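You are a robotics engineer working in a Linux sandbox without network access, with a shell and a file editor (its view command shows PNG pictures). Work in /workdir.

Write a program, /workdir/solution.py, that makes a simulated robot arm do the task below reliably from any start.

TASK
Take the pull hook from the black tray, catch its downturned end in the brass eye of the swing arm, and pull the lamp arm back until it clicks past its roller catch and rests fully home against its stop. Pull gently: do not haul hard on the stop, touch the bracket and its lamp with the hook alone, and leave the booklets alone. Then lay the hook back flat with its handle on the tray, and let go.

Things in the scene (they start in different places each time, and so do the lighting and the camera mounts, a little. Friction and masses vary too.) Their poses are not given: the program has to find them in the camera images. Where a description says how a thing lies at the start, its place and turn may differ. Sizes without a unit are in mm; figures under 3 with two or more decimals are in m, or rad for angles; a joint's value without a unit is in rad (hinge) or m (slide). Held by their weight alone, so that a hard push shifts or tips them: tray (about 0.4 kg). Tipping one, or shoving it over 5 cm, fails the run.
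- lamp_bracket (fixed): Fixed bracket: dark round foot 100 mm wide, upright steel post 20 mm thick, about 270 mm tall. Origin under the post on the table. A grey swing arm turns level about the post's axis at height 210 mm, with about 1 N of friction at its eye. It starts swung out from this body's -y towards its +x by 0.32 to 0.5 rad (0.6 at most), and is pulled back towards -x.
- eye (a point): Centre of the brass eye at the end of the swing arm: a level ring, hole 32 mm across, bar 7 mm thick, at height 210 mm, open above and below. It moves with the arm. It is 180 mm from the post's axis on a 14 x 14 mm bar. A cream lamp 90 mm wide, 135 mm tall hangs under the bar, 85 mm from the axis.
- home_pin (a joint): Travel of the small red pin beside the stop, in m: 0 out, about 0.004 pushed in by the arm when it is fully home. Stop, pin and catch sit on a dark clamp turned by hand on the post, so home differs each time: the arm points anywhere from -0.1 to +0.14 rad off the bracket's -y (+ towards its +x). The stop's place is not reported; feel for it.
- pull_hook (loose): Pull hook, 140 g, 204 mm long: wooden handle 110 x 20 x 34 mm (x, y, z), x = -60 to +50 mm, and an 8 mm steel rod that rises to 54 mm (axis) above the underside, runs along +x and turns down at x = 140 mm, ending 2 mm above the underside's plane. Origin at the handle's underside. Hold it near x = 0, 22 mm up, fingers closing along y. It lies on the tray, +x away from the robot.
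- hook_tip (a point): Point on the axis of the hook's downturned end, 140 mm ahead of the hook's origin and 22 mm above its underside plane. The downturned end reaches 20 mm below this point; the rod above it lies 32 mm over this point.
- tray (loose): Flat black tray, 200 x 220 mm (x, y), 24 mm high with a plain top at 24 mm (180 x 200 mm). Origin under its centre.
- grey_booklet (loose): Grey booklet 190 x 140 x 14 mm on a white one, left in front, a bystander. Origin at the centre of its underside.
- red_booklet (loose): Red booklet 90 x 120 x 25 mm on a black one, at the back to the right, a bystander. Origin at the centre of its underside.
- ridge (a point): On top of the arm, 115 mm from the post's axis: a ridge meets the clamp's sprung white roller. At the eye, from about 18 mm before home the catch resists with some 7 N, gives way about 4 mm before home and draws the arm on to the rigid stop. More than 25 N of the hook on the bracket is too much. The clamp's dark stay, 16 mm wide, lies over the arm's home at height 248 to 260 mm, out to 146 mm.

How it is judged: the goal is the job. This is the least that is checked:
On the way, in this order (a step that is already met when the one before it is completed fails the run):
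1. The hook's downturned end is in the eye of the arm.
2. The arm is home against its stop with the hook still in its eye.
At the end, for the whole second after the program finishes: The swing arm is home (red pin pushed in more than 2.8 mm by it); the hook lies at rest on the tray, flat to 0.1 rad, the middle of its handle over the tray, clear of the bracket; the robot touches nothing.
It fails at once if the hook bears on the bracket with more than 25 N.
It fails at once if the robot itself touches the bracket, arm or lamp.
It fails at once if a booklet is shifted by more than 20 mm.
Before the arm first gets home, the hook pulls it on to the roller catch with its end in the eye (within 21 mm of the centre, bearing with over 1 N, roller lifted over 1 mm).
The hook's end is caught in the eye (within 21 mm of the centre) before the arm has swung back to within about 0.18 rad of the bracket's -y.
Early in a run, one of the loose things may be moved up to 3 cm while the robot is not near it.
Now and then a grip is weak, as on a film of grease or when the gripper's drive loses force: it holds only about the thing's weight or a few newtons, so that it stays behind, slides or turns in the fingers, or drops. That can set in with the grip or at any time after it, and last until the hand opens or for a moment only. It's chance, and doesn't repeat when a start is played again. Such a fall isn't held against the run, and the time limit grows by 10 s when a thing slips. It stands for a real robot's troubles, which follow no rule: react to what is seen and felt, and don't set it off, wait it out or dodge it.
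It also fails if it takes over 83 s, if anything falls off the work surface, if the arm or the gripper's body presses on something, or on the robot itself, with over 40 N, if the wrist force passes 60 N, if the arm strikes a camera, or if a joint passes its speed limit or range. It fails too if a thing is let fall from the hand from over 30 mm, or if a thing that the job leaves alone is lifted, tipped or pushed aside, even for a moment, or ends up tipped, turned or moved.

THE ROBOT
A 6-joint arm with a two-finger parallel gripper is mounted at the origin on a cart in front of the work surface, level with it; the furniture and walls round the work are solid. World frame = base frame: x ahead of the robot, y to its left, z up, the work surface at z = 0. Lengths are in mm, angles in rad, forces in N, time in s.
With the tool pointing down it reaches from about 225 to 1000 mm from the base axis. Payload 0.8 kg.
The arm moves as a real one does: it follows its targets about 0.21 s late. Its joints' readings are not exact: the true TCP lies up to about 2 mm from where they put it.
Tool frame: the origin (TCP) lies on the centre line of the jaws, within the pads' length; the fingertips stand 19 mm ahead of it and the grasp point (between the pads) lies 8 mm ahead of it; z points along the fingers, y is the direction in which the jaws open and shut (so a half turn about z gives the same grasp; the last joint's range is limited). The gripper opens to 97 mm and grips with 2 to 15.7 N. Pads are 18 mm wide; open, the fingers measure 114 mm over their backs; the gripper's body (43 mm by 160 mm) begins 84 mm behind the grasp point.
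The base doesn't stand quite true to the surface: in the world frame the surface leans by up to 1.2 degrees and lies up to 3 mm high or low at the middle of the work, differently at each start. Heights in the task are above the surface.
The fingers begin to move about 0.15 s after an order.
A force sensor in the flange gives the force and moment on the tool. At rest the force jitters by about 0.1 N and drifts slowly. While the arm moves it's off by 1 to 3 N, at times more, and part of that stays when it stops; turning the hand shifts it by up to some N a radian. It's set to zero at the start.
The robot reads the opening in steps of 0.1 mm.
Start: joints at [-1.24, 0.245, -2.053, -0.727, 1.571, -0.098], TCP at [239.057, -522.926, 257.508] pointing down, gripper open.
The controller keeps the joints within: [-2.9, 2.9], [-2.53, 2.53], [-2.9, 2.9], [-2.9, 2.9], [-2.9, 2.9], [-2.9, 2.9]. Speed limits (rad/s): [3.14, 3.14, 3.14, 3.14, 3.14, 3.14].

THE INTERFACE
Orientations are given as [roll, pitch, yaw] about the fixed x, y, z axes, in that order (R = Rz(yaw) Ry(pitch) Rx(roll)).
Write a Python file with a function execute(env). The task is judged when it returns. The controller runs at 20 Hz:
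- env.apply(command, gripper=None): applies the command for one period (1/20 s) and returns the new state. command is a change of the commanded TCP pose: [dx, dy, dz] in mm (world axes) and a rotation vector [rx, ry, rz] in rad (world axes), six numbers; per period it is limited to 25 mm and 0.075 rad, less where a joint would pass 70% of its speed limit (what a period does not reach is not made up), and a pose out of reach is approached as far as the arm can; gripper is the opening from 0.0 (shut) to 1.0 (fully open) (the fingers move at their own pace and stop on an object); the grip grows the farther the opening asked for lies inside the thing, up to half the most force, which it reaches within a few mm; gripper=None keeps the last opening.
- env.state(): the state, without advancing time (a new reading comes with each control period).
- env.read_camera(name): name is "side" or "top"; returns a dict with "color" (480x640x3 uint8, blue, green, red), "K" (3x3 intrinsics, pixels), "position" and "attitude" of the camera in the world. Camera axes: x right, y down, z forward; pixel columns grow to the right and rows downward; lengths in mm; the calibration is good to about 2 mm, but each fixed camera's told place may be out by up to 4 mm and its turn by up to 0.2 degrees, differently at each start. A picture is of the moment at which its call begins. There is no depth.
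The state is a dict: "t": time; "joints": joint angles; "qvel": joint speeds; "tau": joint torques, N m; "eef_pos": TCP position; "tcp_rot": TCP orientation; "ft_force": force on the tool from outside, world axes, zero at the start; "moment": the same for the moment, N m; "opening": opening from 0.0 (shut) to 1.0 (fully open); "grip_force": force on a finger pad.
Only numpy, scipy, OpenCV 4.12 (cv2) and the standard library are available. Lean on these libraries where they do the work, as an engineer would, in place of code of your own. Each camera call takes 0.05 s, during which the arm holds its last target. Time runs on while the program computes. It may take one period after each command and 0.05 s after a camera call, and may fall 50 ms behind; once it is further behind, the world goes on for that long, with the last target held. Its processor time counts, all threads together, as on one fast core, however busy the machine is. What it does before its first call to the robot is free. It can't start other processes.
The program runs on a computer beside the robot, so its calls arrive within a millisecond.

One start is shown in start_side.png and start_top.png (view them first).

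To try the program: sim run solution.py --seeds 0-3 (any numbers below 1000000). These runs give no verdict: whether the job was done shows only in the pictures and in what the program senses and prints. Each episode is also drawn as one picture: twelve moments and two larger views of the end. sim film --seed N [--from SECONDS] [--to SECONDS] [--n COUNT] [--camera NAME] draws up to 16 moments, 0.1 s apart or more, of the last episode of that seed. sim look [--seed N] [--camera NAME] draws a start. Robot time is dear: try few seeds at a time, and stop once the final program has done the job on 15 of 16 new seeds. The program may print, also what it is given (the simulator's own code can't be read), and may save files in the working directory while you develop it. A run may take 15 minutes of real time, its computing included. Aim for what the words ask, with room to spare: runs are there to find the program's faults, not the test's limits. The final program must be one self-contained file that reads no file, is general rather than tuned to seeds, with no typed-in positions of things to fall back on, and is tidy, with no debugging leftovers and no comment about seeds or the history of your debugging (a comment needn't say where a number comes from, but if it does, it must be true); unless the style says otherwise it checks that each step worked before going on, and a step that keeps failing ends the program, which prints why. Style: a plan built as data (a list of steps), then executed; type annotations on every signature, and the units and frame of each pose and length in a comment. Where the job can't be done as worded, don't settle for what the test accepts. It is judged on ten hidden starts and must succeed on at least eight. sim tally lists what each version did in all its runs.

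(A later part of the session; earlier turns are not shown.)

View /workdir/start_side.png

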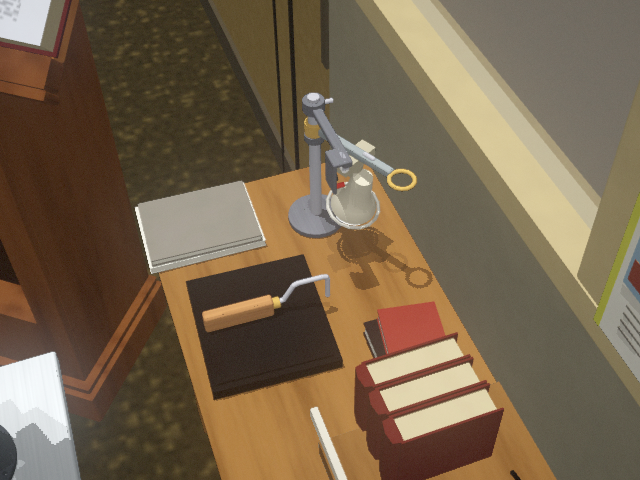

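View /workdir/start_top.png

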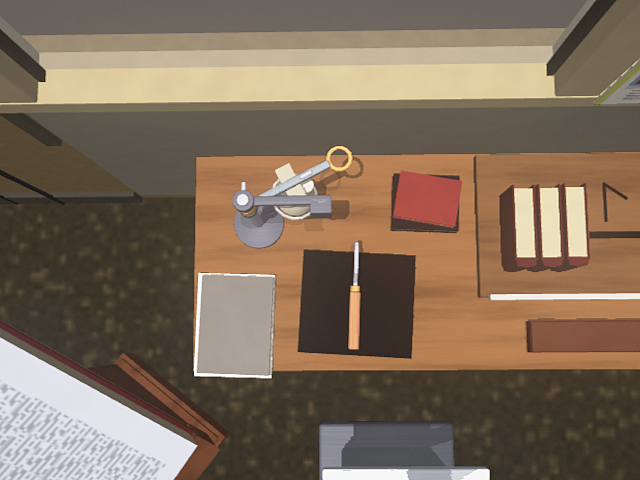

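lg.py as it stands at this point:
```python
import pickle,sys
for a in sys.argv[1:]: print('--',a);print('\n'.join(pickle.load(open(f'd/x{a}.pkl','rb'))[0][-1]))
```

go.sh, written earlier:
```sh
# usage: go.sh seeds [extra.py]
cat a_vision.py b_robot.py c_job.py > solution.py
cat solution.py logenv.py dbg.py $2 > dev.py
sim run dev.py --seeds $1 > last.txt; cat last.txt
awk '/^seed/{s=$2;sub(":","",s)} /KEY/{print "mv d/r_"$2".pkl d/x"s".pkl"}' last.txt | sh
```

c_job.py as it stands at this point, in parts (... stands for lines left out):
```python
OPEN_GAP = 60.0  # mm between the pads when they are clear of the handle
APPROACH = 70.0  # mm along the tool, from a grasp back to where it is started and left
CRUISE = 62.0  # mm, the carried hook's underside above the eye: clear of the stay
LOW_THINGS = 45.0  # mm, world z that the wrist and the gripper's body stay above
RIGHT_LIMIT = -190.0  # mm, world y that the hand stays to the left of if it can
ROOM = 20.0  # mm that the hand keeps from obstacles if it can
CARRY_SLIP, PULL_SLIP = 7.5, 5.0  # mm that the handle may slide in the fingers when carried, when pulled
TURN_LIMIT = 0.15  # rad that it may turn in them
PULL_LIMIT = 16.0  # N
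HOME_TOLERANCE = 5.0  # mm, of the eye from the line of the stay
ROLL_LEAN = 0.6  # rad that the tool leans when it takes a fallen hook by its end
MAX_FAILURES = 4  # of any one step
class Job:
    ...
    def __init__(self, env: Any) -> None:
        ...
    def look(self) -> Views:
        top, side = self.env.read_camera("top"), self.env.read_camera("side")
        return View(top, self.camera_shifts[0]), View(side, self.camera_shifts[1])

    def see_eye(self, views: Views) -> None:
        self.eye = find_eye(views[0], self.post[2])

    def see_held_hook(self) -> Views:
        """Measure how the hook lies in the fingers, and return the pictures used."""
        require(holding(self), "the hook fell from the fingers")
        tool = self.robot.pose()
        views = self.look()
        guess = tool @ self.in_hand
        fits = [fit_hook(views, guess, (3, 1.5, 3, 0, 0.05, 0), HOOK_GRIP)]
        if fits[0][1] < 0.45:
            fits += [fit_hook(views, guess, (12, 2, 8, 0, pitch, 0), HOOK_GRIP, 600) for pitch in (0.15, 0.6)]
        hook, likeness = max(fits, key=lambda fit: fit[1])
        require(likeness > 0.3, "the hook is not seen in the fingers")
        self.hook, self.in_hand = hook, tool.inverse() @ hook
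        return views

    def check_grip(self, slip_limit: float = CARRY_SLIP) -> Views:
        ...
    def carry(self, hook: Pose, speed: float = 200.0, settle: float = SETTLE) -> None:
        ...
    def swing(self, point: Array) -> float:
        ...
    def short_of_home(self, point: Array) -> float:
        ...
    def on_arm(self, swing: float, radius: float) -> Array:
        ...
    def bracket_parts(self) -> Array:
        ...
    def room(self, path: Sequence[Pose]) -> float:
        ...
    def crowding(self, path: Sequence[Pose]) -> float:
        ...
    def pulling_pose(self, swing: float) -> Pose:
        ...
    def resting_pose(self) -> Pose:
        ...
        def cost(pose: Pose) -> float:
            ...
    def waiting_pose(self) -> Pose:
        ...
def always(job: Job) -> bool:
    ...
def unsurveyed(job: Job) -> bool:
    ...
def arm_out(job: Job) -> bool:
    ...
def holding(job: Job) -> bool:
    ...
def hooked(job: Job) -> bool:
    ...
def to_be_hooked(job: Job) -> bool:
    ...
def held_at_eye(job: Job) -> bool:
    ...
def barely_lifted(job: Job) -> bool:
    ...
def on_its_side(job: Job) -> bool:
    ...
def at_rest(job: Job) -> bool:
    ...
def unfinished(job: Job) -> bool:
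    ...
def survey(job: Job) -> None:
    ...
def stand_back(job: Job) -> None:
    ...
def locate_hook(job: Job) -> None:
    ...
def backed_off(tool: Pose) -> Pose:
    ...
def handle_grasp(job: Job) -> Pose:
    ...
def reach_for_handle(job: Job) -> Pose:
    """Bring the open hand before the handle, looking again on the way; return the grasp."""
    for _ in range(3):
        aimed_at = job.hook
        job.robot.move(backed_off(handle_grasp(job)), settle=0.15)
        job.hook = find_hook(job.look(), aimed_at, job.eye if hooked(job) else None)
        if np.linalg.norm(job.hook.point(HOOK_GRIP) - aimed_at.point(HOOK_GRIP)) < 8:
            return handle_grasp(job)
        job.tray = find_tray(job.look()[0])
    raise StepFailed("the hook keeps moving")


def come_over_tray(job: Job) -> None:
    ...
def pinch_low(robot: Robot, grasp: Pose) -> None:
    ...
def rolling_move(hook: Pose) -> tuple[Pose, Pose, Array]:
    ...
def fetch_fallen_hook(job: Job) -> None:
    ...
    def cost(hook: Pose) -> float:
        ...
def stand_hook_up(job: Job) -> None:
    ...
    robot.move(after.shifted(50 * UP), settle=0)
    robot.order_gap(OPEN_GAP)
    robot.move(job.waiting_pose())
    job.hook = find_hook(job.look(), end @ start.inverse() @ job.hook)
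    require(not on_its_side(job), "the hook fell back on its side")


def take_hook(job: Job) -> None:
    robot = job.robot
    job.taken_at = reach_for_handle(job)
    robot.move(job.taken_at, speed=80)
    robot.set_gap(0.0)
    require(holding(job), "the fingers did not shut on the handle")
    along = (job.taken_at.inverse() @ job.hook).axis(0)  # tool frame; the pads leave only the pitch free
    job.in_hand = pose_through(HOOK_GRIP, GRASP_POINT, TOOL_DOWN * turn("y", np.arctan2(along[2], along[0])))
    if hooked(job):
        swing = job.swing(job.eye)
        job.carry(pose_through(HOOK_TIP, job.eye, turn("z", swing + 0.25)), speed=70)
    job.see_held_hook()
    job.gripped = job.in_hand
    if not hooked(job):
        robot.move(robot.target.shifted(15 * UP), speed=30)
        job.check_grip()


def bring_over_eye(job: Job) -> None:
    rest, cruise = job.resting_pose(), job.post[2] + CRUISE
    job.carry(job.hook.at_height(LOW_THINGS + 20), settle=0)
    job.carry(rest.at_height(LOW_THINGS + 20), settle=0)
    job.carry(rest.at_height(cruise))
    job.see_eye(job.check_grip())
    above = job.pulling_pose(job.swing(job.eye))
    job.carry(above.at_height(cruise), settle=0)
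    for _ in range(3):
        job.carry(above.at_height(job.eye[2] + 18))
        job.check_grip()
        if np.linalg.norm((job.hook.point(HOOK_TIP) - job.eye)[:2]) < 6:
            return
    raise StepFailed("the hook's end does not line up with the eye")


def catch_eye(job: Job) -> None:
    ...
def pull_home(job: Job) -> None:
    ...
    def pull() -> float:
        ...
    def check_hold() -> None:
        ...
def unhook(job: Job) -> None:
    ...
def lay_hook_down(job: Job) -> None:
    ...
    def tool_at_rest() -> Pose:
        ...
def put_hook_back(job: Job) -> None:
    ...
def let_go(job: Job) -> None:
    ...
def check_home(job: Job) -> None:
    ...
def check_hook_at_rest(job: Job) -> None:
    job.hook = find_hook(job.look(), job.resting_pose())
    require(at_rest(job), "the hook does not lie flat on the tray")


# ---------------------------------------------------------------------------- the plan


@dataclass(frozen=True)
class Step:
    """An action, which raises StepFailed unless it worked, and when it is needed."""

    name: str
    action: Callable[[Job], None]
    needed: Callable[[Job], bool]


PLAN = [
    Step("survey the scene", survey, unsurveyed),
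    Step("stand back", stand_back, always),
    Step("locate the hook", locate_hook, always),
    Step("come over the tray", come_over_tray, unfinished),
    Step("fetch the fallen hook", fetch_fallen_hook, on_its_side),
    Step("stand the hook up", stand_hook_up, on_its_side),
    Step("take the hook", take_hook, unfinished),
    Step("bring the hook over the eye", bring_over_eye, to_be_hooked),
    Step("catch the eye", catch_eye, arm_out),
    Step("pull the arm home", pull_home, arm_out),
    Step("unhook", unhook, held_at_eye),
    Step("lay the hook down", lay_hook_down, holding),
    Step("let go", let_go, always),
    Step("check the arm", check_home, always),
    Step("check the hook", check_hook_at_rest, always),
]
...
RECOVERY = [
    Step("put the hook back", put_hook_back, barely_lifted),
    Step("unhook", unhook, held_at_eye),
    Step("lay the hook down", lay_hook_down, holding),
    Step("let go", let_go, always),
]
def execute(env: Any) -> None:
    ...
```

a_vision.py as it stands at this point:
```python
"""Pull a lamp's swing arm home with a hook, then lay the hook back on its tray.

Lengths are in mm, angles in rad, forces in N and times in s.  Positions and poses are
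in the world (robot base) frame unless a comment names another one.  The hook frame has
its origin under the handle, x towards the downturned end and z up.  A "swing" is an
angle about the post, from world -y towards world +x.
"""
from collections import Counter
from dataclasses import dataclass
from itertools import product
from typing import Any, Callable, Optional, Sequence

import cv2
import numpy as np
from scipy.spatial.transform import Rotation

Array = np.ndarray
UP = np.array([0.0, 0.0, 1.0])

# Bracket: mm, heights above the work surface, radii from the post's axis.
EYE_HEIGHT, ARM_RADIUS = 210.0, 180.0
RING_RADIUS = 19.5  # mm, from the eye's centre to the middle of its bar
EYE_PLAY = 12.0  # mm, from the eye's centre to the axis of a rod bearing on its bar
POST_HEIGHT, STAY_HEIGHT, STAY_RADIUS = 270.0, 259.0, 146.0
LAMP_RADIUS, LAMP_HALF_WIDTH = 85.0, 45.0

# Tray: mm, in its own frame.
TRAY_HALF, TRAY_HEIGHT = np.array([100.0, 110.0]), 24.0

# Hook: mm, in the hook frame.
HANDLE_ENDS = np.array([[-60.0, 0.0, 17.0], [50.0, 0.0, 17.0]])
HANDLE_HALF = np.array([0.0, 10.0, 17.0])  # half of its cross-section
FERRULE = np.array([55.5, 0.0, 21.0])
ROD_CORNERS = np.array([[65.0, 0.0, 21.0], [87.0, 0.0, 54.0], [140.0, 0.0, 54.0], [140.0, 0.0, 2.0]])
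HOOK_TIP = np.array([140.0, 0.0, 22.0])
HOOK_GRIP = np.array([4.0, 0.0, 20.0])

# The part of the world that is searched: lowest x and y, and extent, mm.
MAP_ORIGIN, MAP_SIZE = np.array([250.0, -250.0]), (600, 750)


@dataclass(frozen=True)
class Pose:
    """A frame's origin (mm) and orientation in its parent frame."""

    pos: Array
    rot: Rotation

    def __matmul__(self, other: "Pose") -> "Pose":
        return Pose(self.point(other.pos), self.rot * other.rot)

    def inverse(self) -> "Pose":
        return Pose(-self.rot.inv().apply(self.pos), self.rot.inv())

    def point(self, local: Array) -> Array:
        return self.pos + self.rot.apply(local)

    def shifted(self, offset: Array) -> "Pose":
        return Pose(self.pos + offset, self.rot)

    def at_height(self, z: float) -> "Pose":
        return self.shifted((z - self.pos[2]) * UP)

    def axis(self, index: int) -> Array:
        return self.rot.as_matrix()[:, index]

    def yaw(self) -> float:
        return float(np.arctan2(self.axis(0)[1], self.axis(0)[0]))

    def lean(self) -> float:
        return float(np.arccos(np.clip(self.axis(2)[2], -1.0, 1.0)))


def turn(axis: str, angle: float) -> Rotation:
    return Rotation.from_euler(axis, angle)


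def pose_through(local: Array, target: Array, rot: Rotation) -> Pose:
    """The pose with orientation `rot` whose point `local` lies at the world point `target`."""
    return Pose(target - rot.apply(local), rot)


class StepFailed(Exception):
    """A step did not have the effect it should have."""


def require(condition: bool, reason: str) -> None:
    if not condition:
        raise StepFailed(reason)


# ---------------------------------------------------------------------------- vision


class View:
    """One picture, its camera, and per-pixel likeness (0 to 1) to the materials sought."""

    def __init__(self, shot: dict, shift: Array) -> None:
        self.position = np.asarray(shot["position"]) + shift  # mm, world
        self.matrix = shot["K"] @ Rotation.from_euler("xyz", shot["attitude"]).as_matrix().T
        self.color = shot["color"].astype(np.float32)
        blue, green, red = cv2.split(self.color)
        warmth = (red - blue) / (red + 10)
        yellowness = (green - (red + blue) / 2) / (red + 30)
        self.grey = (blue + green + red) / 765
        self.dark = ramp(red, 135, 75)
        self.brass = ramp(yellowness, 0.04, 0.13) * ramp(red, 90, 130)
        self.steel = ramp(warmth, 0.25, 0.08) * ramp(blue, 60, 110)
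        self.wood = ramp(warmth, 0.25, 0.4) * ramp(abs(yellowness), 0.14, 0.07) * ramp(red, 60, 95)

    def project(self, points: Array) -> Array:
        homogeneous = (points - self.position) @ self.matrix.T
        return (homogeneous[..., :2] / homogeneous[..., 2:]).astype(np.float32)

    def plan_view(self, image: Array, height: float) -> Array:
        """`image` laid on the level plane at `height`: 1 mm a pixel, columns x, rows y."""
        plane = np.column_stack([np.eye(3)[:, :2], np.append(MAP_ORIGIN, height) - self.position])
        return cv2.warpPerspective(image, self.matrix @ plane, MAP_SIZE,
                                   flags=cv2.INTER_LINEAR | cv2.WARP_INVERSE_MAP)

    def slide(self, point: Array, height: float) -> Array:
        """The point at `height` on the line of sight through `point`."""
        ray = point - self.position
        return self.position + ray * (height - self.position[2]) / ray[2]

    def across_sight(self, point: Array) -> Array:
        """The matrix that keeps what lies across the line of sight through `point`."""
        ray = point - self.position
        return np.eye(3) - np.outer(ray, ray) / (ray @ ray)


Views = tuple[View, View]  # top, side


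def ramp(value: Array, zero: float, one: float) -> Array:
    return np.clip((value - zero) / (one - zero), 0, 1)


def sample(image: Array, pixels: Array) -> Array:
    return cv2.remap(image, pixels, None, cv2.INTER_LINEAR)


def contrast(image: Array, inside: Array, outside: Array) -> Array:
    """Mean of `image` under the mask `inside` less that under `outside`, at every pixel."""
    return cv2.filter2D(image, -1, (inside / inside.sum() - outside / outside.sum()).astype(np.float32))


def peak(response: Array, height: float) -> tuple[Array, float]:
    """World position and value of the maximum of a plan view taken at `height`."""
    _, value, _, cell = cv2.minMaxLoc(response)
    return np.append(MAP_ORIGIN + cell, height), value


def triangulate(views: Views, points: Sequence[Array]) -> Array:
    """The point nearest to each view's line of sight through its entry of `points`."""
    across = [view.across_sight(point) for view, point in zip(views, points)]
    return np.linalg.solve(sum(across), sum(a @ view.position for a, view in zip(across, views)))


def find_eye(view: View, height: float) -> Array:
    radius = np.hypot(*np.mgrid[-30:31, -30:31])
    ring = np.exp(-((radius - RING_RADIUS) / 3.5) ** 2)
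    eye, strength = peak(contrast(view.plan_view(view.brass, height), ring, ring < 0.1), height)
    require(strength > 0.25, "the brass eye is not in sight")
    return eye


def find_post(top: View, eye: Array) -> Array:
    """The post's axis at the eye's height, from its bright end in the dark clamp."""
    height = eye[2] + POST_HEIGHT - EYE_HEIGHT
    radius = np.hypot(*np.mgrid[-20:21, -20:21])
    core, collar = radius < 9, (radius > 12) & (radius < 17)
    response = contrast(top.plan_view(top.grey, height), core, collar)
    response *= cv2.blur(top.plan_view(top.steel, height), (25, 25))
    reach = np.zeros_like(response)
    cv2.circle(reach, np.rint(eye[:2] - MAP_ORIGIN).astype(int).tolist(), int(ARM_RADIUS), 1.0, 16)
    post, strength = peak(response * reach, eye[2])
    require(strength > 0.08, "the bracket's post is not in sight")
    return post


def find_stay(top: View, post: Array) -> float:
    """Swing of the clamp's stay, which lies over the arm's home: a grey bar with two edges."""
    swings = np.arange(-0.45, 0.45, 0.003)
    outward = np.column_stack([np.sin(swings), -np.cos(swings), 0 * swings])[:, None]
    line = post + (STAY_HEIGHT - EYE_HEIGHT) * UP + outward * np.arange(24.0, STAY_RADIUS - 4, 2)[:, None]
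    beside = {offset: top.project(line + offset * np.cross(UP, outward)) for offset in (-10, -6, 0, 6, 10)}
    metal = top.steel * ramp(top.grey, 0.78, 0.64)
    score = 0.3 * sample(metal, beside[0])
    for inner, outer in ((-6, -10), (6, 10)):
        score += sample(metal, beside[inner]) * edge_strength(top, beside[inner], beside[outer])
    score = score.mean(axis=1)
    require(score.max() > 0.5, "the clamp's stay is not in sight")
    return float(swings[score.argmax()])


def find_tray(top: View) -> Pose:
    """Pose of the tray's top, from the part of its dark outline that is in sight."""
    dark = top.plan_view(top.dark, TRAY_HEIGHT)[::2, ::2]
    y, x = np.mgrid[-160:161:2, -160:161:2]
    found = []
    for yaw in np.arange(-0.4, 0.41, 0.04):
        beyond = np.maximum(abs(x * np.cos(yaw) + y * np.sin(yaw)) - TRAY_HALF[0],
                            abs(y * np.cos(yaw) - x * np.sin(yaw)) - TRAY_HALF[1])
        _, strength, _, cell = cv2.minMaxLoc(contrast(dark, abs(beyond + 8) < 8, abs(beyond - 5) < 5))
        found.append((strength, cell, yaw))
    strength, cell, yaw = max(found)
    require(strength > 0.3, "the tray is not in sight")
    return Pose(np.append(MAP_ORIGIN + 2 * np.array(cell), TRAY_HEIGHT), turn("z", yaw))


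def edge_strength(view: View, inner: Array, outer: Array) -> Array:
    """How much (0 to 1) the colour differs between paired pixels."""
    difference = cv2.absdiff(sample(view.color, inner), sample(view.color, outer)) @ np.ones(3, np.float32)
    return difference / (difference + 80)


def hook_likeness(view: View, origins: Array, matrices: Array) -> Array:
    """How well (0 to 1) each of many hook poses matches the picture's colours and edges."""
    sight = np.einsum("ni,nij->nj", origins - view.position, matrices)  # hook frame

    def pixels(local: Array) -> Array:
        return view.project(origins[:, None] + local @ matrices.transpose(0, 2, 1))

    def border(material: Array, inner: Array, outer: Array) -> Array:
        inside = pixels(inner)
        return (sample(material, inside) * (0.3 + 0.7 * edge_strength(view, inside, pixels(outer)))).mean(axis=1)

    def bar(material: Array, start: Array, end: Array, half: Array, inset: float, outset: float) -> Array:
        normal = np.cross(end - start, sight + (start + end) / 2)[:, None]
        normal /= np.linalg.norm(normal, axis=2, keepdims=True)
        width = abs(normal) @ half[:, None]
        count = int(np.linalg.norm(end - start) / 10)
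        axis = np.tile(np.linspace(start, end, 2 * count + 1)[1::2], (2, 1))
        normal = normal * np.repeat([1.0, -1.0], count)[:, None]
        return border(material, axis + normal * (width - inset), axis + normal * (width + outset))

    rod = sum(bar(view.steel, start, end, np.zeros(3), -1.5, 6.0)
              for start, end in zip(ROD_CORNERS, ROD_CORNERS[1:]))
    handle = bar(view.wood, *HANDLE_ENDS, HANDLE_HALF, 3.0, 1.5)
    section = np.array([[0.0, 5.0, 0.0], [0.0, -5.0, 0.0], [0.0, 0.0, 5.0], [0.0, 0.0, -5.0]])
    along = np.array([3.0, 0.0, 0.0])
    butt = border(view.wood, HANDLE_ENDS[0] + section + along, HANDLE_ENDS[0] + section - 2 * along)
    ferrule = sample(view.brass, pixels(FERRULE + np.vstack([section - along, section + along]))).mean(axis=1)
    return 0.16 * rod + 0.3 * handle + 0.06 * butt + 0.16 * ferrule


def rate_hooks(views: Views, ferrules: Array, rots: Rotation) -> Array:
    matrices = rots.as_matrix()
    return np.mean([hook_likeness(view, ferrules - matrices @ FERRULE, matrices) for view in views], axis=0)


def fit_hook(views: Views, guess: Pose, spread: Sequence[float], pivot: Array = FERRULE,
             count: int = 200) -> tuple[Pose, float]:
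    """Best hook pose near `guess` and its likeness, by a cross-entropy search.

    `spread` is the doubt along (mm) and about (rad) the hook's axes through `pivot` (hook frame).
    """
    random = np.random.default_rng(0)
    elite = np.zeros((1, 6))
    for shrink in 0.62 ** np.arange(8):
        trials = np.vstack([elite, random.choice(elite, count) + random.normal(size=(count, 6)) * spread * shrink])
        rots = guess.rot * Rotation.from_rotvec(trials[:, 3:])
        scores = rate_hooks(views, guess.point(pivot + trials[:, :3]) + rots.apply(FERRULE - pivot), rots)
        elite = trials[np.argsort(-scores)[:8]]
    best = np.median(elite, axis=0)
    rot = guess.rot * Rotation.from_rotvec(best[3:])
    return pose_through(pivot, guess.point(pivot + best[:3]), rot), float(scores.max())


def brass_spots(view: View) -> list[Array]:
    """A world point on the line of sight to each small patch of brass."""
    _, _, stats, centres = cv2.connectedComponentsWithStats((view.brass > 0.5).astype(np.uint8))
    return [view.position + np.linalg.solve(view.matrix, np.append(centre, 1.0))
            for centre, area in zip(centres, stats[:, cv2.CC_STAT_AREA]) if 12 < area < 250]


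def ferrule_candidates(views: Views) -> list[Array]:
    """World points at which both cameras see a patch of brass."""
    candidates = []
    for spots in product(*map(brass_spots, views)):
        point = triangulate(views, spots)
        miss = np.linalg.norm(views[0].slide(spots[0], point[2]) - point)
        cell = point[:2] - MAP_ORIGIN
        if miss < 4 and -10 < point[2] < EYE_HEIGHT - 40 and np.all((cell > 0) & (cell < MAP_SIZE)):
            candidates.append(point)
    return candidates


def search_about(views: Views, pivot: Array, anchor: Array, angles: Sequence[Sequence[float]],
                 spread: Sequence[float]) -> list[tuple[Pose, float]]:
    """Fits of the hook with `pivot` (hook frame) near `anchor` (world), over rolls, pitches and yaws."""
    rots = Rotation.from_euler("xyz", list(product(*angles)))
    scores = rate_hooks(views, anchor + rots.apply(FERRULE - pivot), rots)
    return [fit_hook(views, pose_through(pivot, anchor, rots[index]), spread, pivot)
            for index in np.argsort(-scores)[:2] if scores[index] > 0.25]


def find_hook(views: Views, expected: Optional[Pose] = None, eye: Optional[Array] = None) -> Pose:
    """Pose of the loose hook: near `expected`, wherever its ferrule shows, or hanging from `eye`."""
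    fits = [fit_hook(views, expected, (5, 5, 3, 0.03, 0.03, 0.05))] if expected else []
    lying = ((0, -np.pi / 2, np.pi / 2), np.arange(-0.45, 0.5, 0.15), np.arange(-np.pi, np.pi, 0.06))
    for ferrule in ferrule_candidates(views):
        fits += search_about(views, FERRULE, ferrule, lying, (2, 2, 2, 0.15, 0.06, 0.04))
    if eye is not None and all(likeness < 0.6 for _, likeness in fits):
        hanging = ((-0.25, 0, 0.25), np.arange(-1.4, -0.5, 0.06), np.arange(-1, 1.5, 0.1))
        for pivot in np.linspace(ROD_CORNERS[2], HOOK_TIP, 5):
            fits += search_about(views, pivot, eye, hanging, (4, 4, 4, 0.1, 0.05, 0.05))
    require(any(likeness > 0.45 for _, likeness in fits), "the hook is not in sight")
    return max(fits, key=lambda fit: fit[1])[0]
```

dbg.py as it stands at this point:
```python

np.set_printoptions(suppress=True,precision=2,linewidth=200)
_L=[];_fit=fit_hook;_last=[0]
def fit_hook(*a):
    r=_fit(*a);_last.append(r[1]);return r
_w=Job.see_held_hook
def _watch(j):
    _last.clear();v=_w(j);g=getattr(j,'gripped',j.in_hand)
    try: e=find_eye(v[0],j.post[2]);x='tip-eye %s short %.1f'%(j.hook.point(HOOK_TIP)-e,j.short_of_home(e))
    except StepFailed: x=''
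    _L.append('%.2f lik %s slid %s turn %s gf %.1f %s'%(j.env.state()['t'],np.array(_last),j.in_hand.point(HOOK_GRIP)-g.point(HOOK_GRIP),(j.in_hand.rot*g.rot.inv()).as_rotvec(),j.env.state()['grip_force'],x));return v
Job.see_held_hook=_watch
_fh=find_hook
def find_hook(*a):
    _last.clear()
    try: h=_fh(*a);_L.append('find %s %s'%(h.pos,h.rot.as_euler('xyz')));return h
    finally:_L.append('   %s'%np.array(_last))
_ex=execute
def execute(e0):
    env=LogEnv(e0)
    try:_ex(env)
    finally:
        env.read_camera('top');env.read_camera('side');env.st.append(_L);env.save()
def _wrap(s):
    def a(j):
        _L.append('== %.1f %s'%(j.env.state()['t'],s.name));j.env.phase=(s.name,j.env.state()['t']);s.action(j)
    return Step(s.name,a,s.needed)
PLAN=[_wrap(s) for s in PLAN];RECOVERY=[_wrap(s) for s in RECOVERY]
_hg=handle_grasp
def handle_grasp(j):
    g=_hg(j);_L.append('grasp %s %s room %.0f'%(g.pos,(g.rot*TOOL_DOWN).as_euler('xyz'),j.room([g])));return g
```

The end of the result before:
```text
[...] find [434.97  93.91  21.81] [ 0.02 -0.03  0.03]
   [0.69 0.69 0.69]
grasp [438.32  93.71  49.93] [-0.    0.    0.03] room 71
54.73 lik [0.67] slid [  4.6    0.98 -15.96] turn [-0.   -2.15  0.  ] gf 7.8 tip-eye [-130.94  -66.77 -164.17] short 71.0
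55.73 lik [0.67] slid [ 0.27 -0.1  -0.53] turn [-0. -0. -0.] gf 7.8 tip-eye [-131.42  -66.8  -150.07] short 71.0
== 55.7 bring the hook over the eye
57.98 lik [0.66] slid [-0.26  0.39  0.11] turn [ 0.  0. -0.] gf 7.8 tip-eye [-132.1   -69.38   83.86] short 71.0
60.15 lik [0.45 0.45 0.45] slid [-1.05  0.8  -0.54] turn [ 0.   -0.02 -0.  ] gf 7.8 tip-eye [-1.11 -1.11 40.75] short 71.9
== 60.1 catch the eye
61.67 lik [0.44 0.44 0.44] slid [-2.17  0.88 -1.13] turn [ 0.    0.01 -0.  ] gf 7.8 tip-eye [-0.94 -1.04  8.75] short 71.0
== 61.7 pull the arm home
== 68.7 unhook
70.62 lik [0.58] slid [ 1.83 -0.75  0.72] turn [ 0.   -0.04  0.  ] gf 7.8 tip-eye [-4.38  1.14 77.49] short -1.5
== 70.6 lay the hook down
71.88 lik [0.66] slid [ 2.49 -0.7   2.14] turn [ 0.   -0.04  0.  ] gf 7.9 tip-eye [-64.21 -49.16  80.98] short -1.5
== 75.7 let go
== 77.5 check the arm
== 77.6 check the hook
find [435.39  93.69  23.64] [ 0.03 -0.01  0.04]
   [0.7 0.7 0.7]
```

```bash
cd /workdir; for i in 0 1 2; do cp d/x$i.pkl keep/rec$i.pkl; done; cat > at.py <<'E'
import pickle,sys,cv2,numpy as np
out=[]
for a in sys.argv[1:]:
    sd,ts=a.split(':');im=pickle.load(open(f'd/x{sd}.pkl','rb'))[1]
    for T in ts.split(','):
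        k=min(range(0,len(im),2),key=lambda k:abs(im[k][1]['t']-float(T)))
        t,s=[cv2.imdecode(i[2]['color'],1) for i in im[k:k+2]]
        o=np.vstack([t[110:440,170:510],s[40:480,140:480]]).copy();cv2.putText(o,'%s %.1f'%(sd,im[k][1]['t']),(5,15),0,.5,(255,255,255));out.append(o)
o=np.hstack(out);k=min(1.6,2000/o.shape[1]);cv2.imwrite('o.png',cv2.resize(o,None,fx=k,fy=k,interpolation=cv2.INTER_CUBIC))
E
python3 at.py 0:14.5 1:22.5,26.5,31.2 2:28.5,32.5; sim film --seed 2 --from 28 --to 40 --n 12 --camera side
```

View /workdir/o.png

```text
picture: /workdir/pics/part_0_2.png
```

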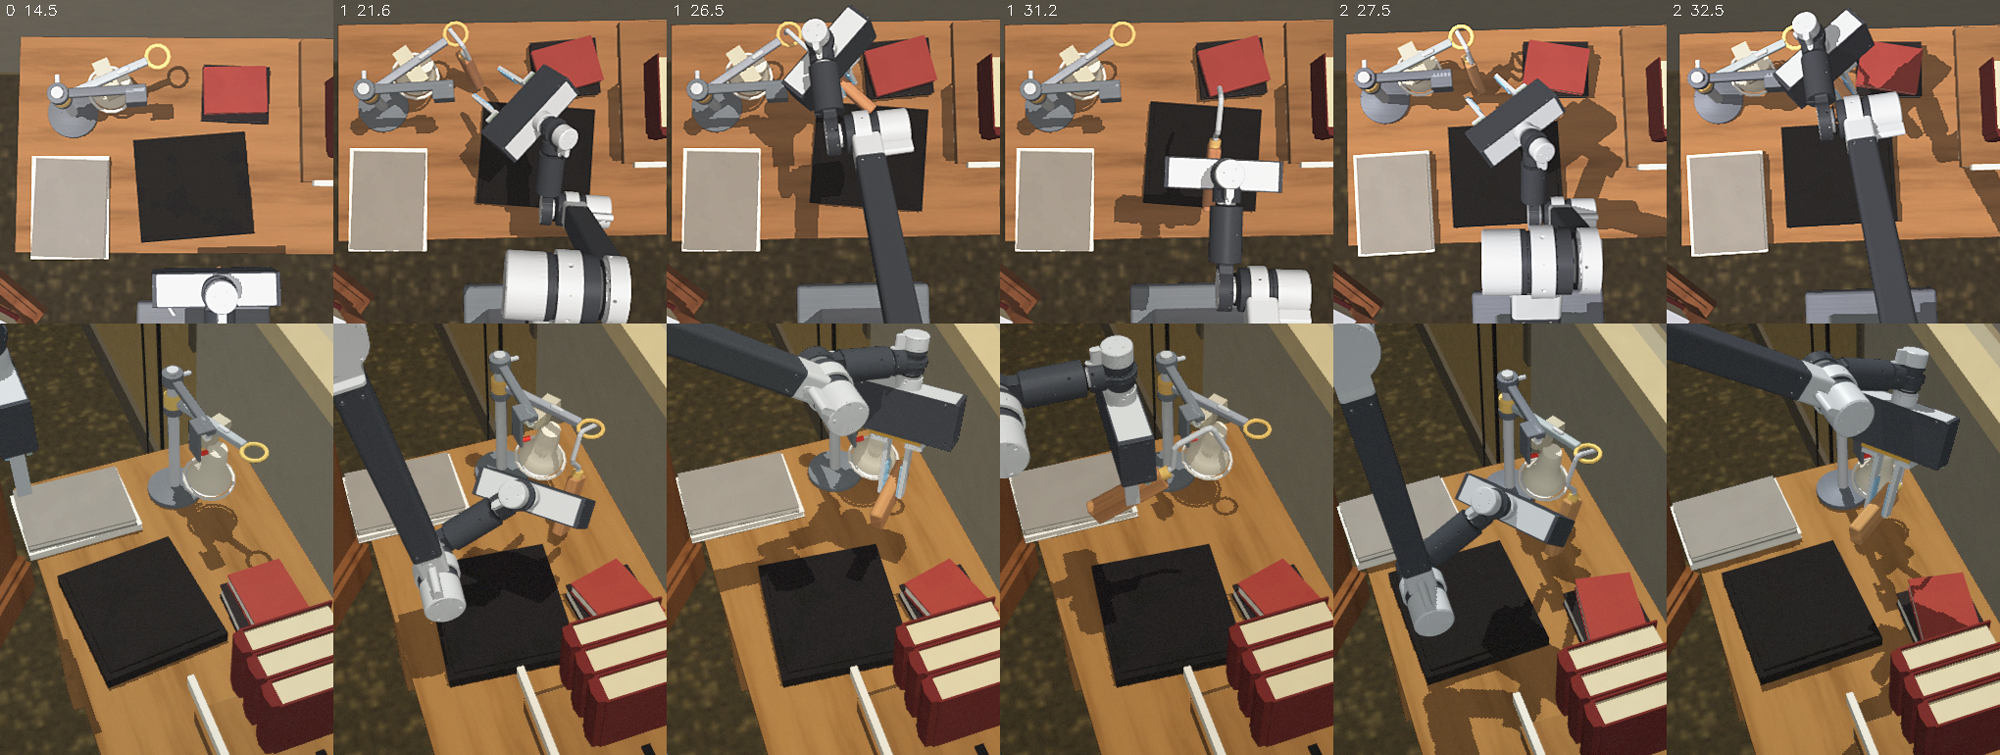

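```bash
cd /workdir; python3 - <<'E'
s=open('c_job.py').read()
def rep(a,b):
    global s
    assert s.count(a)==1,a
    s=s.replace(a,b)
def between(a,b,new):
    global s
    i=s.index(a);j=s.index(b,i);s=s[:i]+new+s[j:]
between("    def see_held_hook","        slid =",'''    def see_held_hook(self) -> Optional[Views]:
        """Measure how the hook lies in the fingers; return the pictures if it was recognised in them."""
        require(holding(self), "the hook fell from the fingers")
        tool = self.robot.pose()
        views = self.look()
        self.hook = tool @ self.in_hand
        fits = [fit_hook(views, self.hook, (3, 1.5, 3, 0, 0.05, 0), HOOK_GRIP)]
        if fits[0][1] < SURE_LIKENESS:
            far = [fit_hook(views, self.hook, (12, 2, 8, 0, pitch, 0), HOOK_GRIP, 600) for pitch in (0.15, 0.6)]
            fits += [fit for fit in far if fit[1] > SURE_LIKENESS]
        hook, likeness = max(fits, key=lambda fit: fit[1])
        if likeness < FAIR_LIKENESS:
            return None
        self.hook, self.in_hand = hook, tool.inverse() @ hook
        return views

    def check_grip(self, slip_limit: float = CARRY_SLIP) -> Views:
        """Make sure that the hook has not slid (mm) or turned in the fingers; return the pictures used."""
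        views = self.see_held_hook()
        if views is None:
            raise StepFailed("the hook is not seen where it was in the fingers")
''')
between("def take_hook","def bring_over_eye",'''def grip_handle(job: Job) -> None:
    job.taken_at = reach_for_handle(job)
    along = (job.taken_at.inverse() @ job.hook).axis(0)  # tool frame; the pads leave only the pitch free
    job.in_hand = pose_through(HOOK_GRIP, GRASP_POINT, TOOL_DOWN * turn("y", np.arctan2(along[2], along[0])))
    job.robot.move(job.taken_at, speed=80)
    job.robot.set_gap(0.0)
    require(holding(job), "the fingers did not shut on the handle")


def fetch_hanging_hook(job: Job) -> None:
    """Swing a hook that hangs from the eye up level, lift it out and lay it on the tray."""
    grip_handle(job)
    level = pose_through(HOOK_TIP, job.eye, turn("z", job.swing(job.eye) + 0.25))
    job.carry(level, speed=80, settle=0)
    job.carry(level.at_height(job.eye[2] + CRUISE), speed=80, settle=0)
    lay_hook_down(job)
    let_go(job)
    check_hook_at_rest(job)


def take_hook(job: Job) -> None:
    """Grip the handle, and try the grip with a short lift."""
    grip_handle(job)
    job.see_held_hook()
    job.gripped = job.in_hand
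    job.robot.move(job.robot.target.shifted(15 * UP), speed=30)
    job.check_grip()


''')
rep('''    Step("fetch the fallen''','''    Step("fetch the hanging hook", fetch_hanging_hook, hooked),
    Step("fetch the fallen''')
rep("aimed_at.point(HOOK_GRIP)) < 8","aimed_at.point(HOOK_GRIP)) < 12")
open('c_job.py','w').write(s)
s=open('a_vision.py').read()
rep("likeness > 0.45","likeness > SURE_LIKENESS")
rep('''-- vision

''','''-- vision

SURE_LIKENESS = 0.46  # from which a fit is taken for the hook wherever it lies
FAIR_LIKENESS = 0.36  # the same, where the hook is expected

''')
open('a_vision.py','w').write(s)
s=open('dbg.py').read()
rep("except StepFailed: x=''","except (StepFailed,TypeError): x='UNSEEN'")
open('dbg.py','w').write(s)
E
cat > tip.py <<'E'

def _tip(j):
    if hasattr(j,'tp'):return
    j.tp=1;sg=1 if int(j.env.im[0][2]['position'][0])%2 else -1
    h=j.resting_pose().at_height(40);j.carry(Pose(h.pos+[20,0,0],h.rot*turn('x',sg*.7)));j.robot.set_gap(70.);j.robot.move(backed_off(j.robot.target));j.robot.move(j.waiting_pose());raise StepFailed('TEST tipped')
PLAN.insert([s.name for s in PLAN].index('take the hook')+1,Step('tip',_tip,always))
E
sh go.sh 4 drop.py;sh go.sh 0,3 tip.py;  python3 lg.py 4 0 3 | awk '/^==/{p=($3=="pull")} !(p&&/lik/)'
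```

```text
seed 4: ran (63.89 s, 2.84 s of it while the program computed)
  peaks (forces smoothed over 0.04 s; joint_speed as a share of its limit): {'wrist_N': 11.86, 'joint_speed': 0.52}
  printed:
    16.9 s: could not pull the arm home: the hook is not seen where it was in the fingers
    Done: the arm is home and the hook lies on the tray.
    KEY 453.974
seed 4 drawn, picture: /workdir/pics/film_40_4.png
1 run
seed 0: ran (43.83 s, 1.78 s of it while the program computed)
  peaks (forces smoothed over 0.04 s; joint_speed as a share of its limit): {'wrist_N': 21.97, 'joint_speed': 0.31}
  printed:
    12.8 s: could not tip: TEST tipped
    Done: the arm is home and the hook lies on the tray.
    KEY 433.433
seed 3: ran (42.84 s, 1.79 s of it while the program computed)
  peaks (forces smoothed over 0.04 s; joint_speed as a share of its limit): {'wrist_N': 11.13, 'joint_speed': 0.32}
  printed:
    12.5 s: could not tip: TEST tipped
    Done: the arm is home and the hook lies on the tray.
    KEY 406.023
seed 0 drawn, picture: /workdir/pics/film_42_0.png
seed 3 drawn, picture: /workdir/pics/film_42_3.png
2 run
-- 4
== 0.0 survey the scene
find [465.39  59.18  26.57] [-0.02  0.01  0.18]
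   [0.84 0.84]
== 0.5 stand back
== 3.0 locate the hook
find [465.4   59.18  24.06] [-0.02  0.01  0.18]
   [0.83 0.83 0.83]
== 3.3 come over the tray
== 4.5 take the hook
grasp [469.46  60.25  52.02] [-0.    0.    0.18] room 73
find [465.42  59.15  23.88] [-0.01  0.    0.18]
   [0.68 0.68 0.68]
grasp [469.4   60.    51.87] [0.   0.   0.18] room 73
7.26 lik [0.57] slid [0. 0. 0.] turn [0. 0. 0.] gf 7.8 tip-eye [ -93.08  -81.57 -161.07] short 76.4
8.26 lik [0.57] slid [-0.17 -0.1   0.16] turn [ 0.   -0.01 -0.  ] gf 7.8 tip-eye [ -94.12  -81.48 -148.64] short 76.4
== 8.3 bring the hook over the eye
10.76 lik [0.65] slid [ 0.29  0.79 -1.15] turn [-0.    0.01 -0.  ] gf 7.8 tip-eye [-108.62 -116.99   85.97] short 76.4
12.76 lik [0.53] slid [ 0.61 -0.83  0.37] turn [ 0.   -0.02 -0.  ] gf 7.8 tip-eye [ 0.2   2.11 36.98] short 76.4
== 12.8 catch the eye
14.06 lik [0.53] slid [ 0.41 -0.35 -0.46] turn [ 0.    0.01 -0.  ] gf 7.8 tip-eye [0.3  1.37 7.95] short 75.5
== 14.1 pull the arm home
== 16.9 let go
== 18.6 stand back
== 19.9 locate the hook
find [651.77 157.28  68.19] [ 0.07 -1.08  0.41]
   [0.33 0.54 0.54 0.56 0.55 0.6  0.6  0.6  0.6  0.59 0.59]
find [654.39 147.89  70.09] [-0.07 -1.06  0.54]
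   [0.62]
find [653.33 156.33  69.55] [ 0.06 -1.1   0.42]
   [0.61]
find [652.03 156.49  68.39] [ 0.06 -1.08  0.43]
   [0.6  0.54 0.53 0.56 0.6  0.6  0.6  0.6  0.6  0.6  0.6 ]
== 21.3 come over the tray
== 22.5 fetch the hanging hook
grasp [633.43 146.36  87.23] [ 0.   -0.75  0.48] room 31
find [658.59 152.77  66.98] [-0.04 -1.11  0.52]
   [0.6]
grasp [639.35 143.    85.33] [-0.   -0.75  0.48] room 30
30.38 lik [0.62] slid [3.13 0.79 4.33] turn [-0.    0.43 -0.  ] gf 7.8 tip-eye [-114.6  -110.22  136.91] short 70.1
find [450.93  50.82  23.84] [-0.01  0.01 -0.  ]
   [0.58]
== 36.0 take the hook
grasp [455.15  51.11  51.79] [-0.  0. -0.] room 73
find [451.8   51.23  23.1 ] [-0.02 -0.   -0.  ]
   [0.7 0.7 0.7]
grasp [455.77  51.54  51.11] [ 0.  0. -0.] room 72
38.86 lik [0.65] slid [ 0.09  0.96 -0.62] turn [ 0.   -0.01 -0.  ] gf 7.8 tip-eye [ -97.6  -113.1  -160.91] short 70.1
39.86 lik [0.66] slid [-0.66  0.17 -0.02] turn [-0.   -0.01  0.  ] gf 7.8 tip-eye [ -98.77 -113.27 -147.68] short 70.1
== 39.9 bring the hook over the eye
42.16 lik [0.65] slid [ 0.19  0.11 -0.87] turn [-0.  0. -0.] gf 7.8 tip-eye [-101.93 -113.47   85.02] short 70.1
44.16 lik [0.54] slid [ 0.78 -1.15  0.07] turn [ 0.   -0.02  0.  ] gf 7.8 tip-eye [ 0.68  1.48 38.06] short 70.1
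== 44.2 catch the eye
45.46 lik [0.54] slid [ 0.16 -0.83  0.  ] turn [ 0.    0.01 -0.  ] gf 7.8 tip-eye [-0.99  1.17  7.06] short 70.1
== 45.5 pull the arm home
== 52.2 unhook
54.16 lik [0.64] slid [0.87 0.23 0.18] turn [-0.   -0.04  0.  ] gf 7.8 tip-eye [-3.51  0.65 79.  ] short -2.8
== 54.2 lay the hook down
55.56 lik [0.64] slid [0.47 0.84 0.4 ] turn [-0.   -0.05  0.  ] gf 7.8 tip-eye [ -32.1  -100.98   80.39] short -2.8
== 59.5 let go
== 61.2 check the arm
== 61.3 check the hook
find [447.89  51.65  22.69] [-0.02 -0.01 -0.  ]
   [0.73 0.73 0.73]
-- 0
== 0.0 survey the scene
find [444.82  34.06  26.22] [-0.01 -0.01 -0.21]
   [0.85 0.85]
== 0.5 stand back
== 3.1 locate the hook
find [444.85  34.11  23.78] [-0.01 -0.01 -0.21]
   [0.85 0.85 0.85]
== 3.4 come over the tray
== 4.6 take the hook
grasp [448.67  33.58  51.81] [ 0.    0.   -0.21] room 73
find [445.26  34.74  22.68] [-0.02 -0.01 -0.21]
   [0.75 0.75 0.75]
grasp [449.01  34.34  50.72] [-0.    0.   -0.21] room 72
7.47 lik [0.73] slid [0. 0. 0.] turn [0. 0. 0.] gf 7.8 tip-eye [-103.11 -130.14 -162.8 ] short 61.6
8.47 lik [0.73] slid [-0.03 -0.08  0.12] turn [-0. -0.  0.] gf 7.8 tip-eye [-103.9  -129.09 -149.  ] short 61.6
== 12.8 let go
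== 14.2 stand back
== 15.2 locate the hook
find [448.63  54.8   23.87] [-0.   -0.01  0.11]
   [0.32 0.84 0.84]
find [448.64  54.77  23.9 ] [-0.   -0.01  0.11]
   [0.85 0.84 0.84]
== 15.7 come over the tray
== 16.7 take the hook
grasp [452.36  55.27  51.94] [0.   0.   0.11] room 73
find [448.8   55.33  23.09] [-0.   -0.02  0.11]
   [0.71 0.71 0.71]
grasp [452.34  55.81  51.17] [0.   0.   0.11] room 72
19.53 lik [0.62] slid [ 0.09 -0.12  0.72] turn [ 0.  0. -0.] gf 7.8 tip-eye [ -98.22  -64.63 -162.68] short 61.6
20.53 lik [0.62] slid [ 0.07 -0.24  0.38] turn [-0.  0.  0.] gf 7.8 tip-eye [ -99.06  -64.43 -148.84] short 61.6
== 20.5 bring the hook over the eye
23.03 lik [0.63] slid [ 1.35  0.53 -0.3 ] turn [-0. -0.  0.] gf 7.8 tip-eye [-117.24  -79.71   82.34] short 61.6
24.98 lik [0.52] slid [ 1.62 -0.93  1.98] turn [-0.    0.01 -0.  ] gf 7.8 tip-eye [-0.18  2.26 40.98] short 61.6
== 25.0 catch the eye
26.23 lik [0.5] slid [ 1.58 -0.61  2.11] turn [-0.  0.  0.] gf 7.8 tip-eye [-0.57  1.98  2.76] short 61.6
== 26.2 pull the arm home
== 32.5 unhook
34.43 lik [0.63] slid [ 0.74  0.04 -1.13] turn [ 0.   -0.04  0.  ] gf 7.8 tip-eye [-3.55  0.01 79.52] short -1.0
== 34.4 lay the hook down
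35.73 lik [0.66] slid [ 0.82  0.87 -1.93] turn [ 0.   -0.03  0.  ] gf 7.8 tip-eye [-58.05 -61.68  83.68] short -1.0
== 39.7 let go
== 41.4 check the arm
== 41.5 check the hook
find [428.07  47.03  22.22] [-0.02 -0.02  0.07]
   [0.73 0.73 0.73]
-- 3
== 0.0 survey the scene
find [421.43  44.57  20.3 ] [-0.01 -0.02 -0.03]
   [0.81 0.81]
== 0.5 stand back
== 2.9 locate the hook
find [421.36  44.47  24.28] [-0.01 -0.02 -0.03]
   [0.81 0.81 0.81]
== 3.2 come over the tray
== 4.4 take the hook
grasp [424.9   44.51  52.37] [ 0.    0.   -0.03] room 73
find [421.6   45.33  22.85] [-0.01 -0.04 -0.04]
   [0.7 0.7 0.7]
grasp [424.86  45.36  50.99] [ 0.    0.   -0.04] room 72
7.07 lik [0.65] slid [0. 0. 0.] turn [0. 0. 0.] gf 7.8 tip-eye [ -81.21  -82.75 -163.61] short 60.1
8.07 lik [0.64] slid [-0.68  0.09 -0.29] turn [ 0.  0. -0.] gf 7.8 tip-eye [ -82.7   -82.79 -148.96] short 60.1
== 12.5 let go
== 13.9 stand back
== 14.9 locate the hook
find [437.05  34.24  24.65] [-0.02 -0.02 -0.06]
   [0.54 0.82 0.81]
find [437.07  34.16  24.82] [-0.02 -0.02 -0.06]
   [0.82 0.81 0.81]
== 15.4 come over the tray
== 16.4 take the hook
grasp [440.75  34.31  52.88] [ 0.    0.   -0.06] room 74
find [437.47  35.17  23.07] [-0.02 -0.03 -0.07]
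   [0.69 0.69 0.69]
grasp [440.8   35.37  51.19] [-0.    0.   -0.07] room 72
19.23 lik [0.65] slid [-0.22 -0.04 -0.39] turn [-0. -0. -0.] gf 7.8 tip-eye [ -65.78  -97.88 -163.52] short 60.1
20.23 lik [0.65] slid [ 0.09 -0.1   0.28] turn [-0. -0. -0.] gf 7.8 tip-eye [ -66.49  -97.04 -150.05] short 60.1
== 20.2 bring the hook over the eye
22.73 lik [0.63] slid [-0.08 -0.45 -0.67] turn [-0.  0. -0.] gf 7.8 tip-eye [-87.79 -92.24  83.37] short 60.1
24.58 lik [0.53] slid [ 0.27 -1.11  1.72] turn [-0. -0. -0.] gf 7.8 tip-eye [ 0.17  1.46 39.21] short 60.1
== 24.6 catch the eye
25.83 lik [0.5] slid [-0.1  -0.93  2.32] turn [-0.   -0.01 -0.  ] gf 7.8 tip-eye [-0.74  1.41  1.31] short 60.1
== 25.8 pull the arm home
== 31.5 unhook
33.33 lik [0.64] slid [ 1.16 -0.41 -0.34] turn [-0.  0. -0.] gf 7.8 tip-eye [-4.63  1.27 77.75] short 0.2
== 33.3 lay the hook down
34.58 lik [0.66] slid [ 0.96  0.33 -1.42] turn [-0.  0. -0.] gf 7.8 tip-eye [-30.35 -83.44  82.45] short 0.2
== 38.6 let go
== 40.4 check the arm
== 40.5 check the hook
find [417.3   37.75  22.76] [-0.02 -0.03 -0.08]
   [0.68 0.68 0.68]
```

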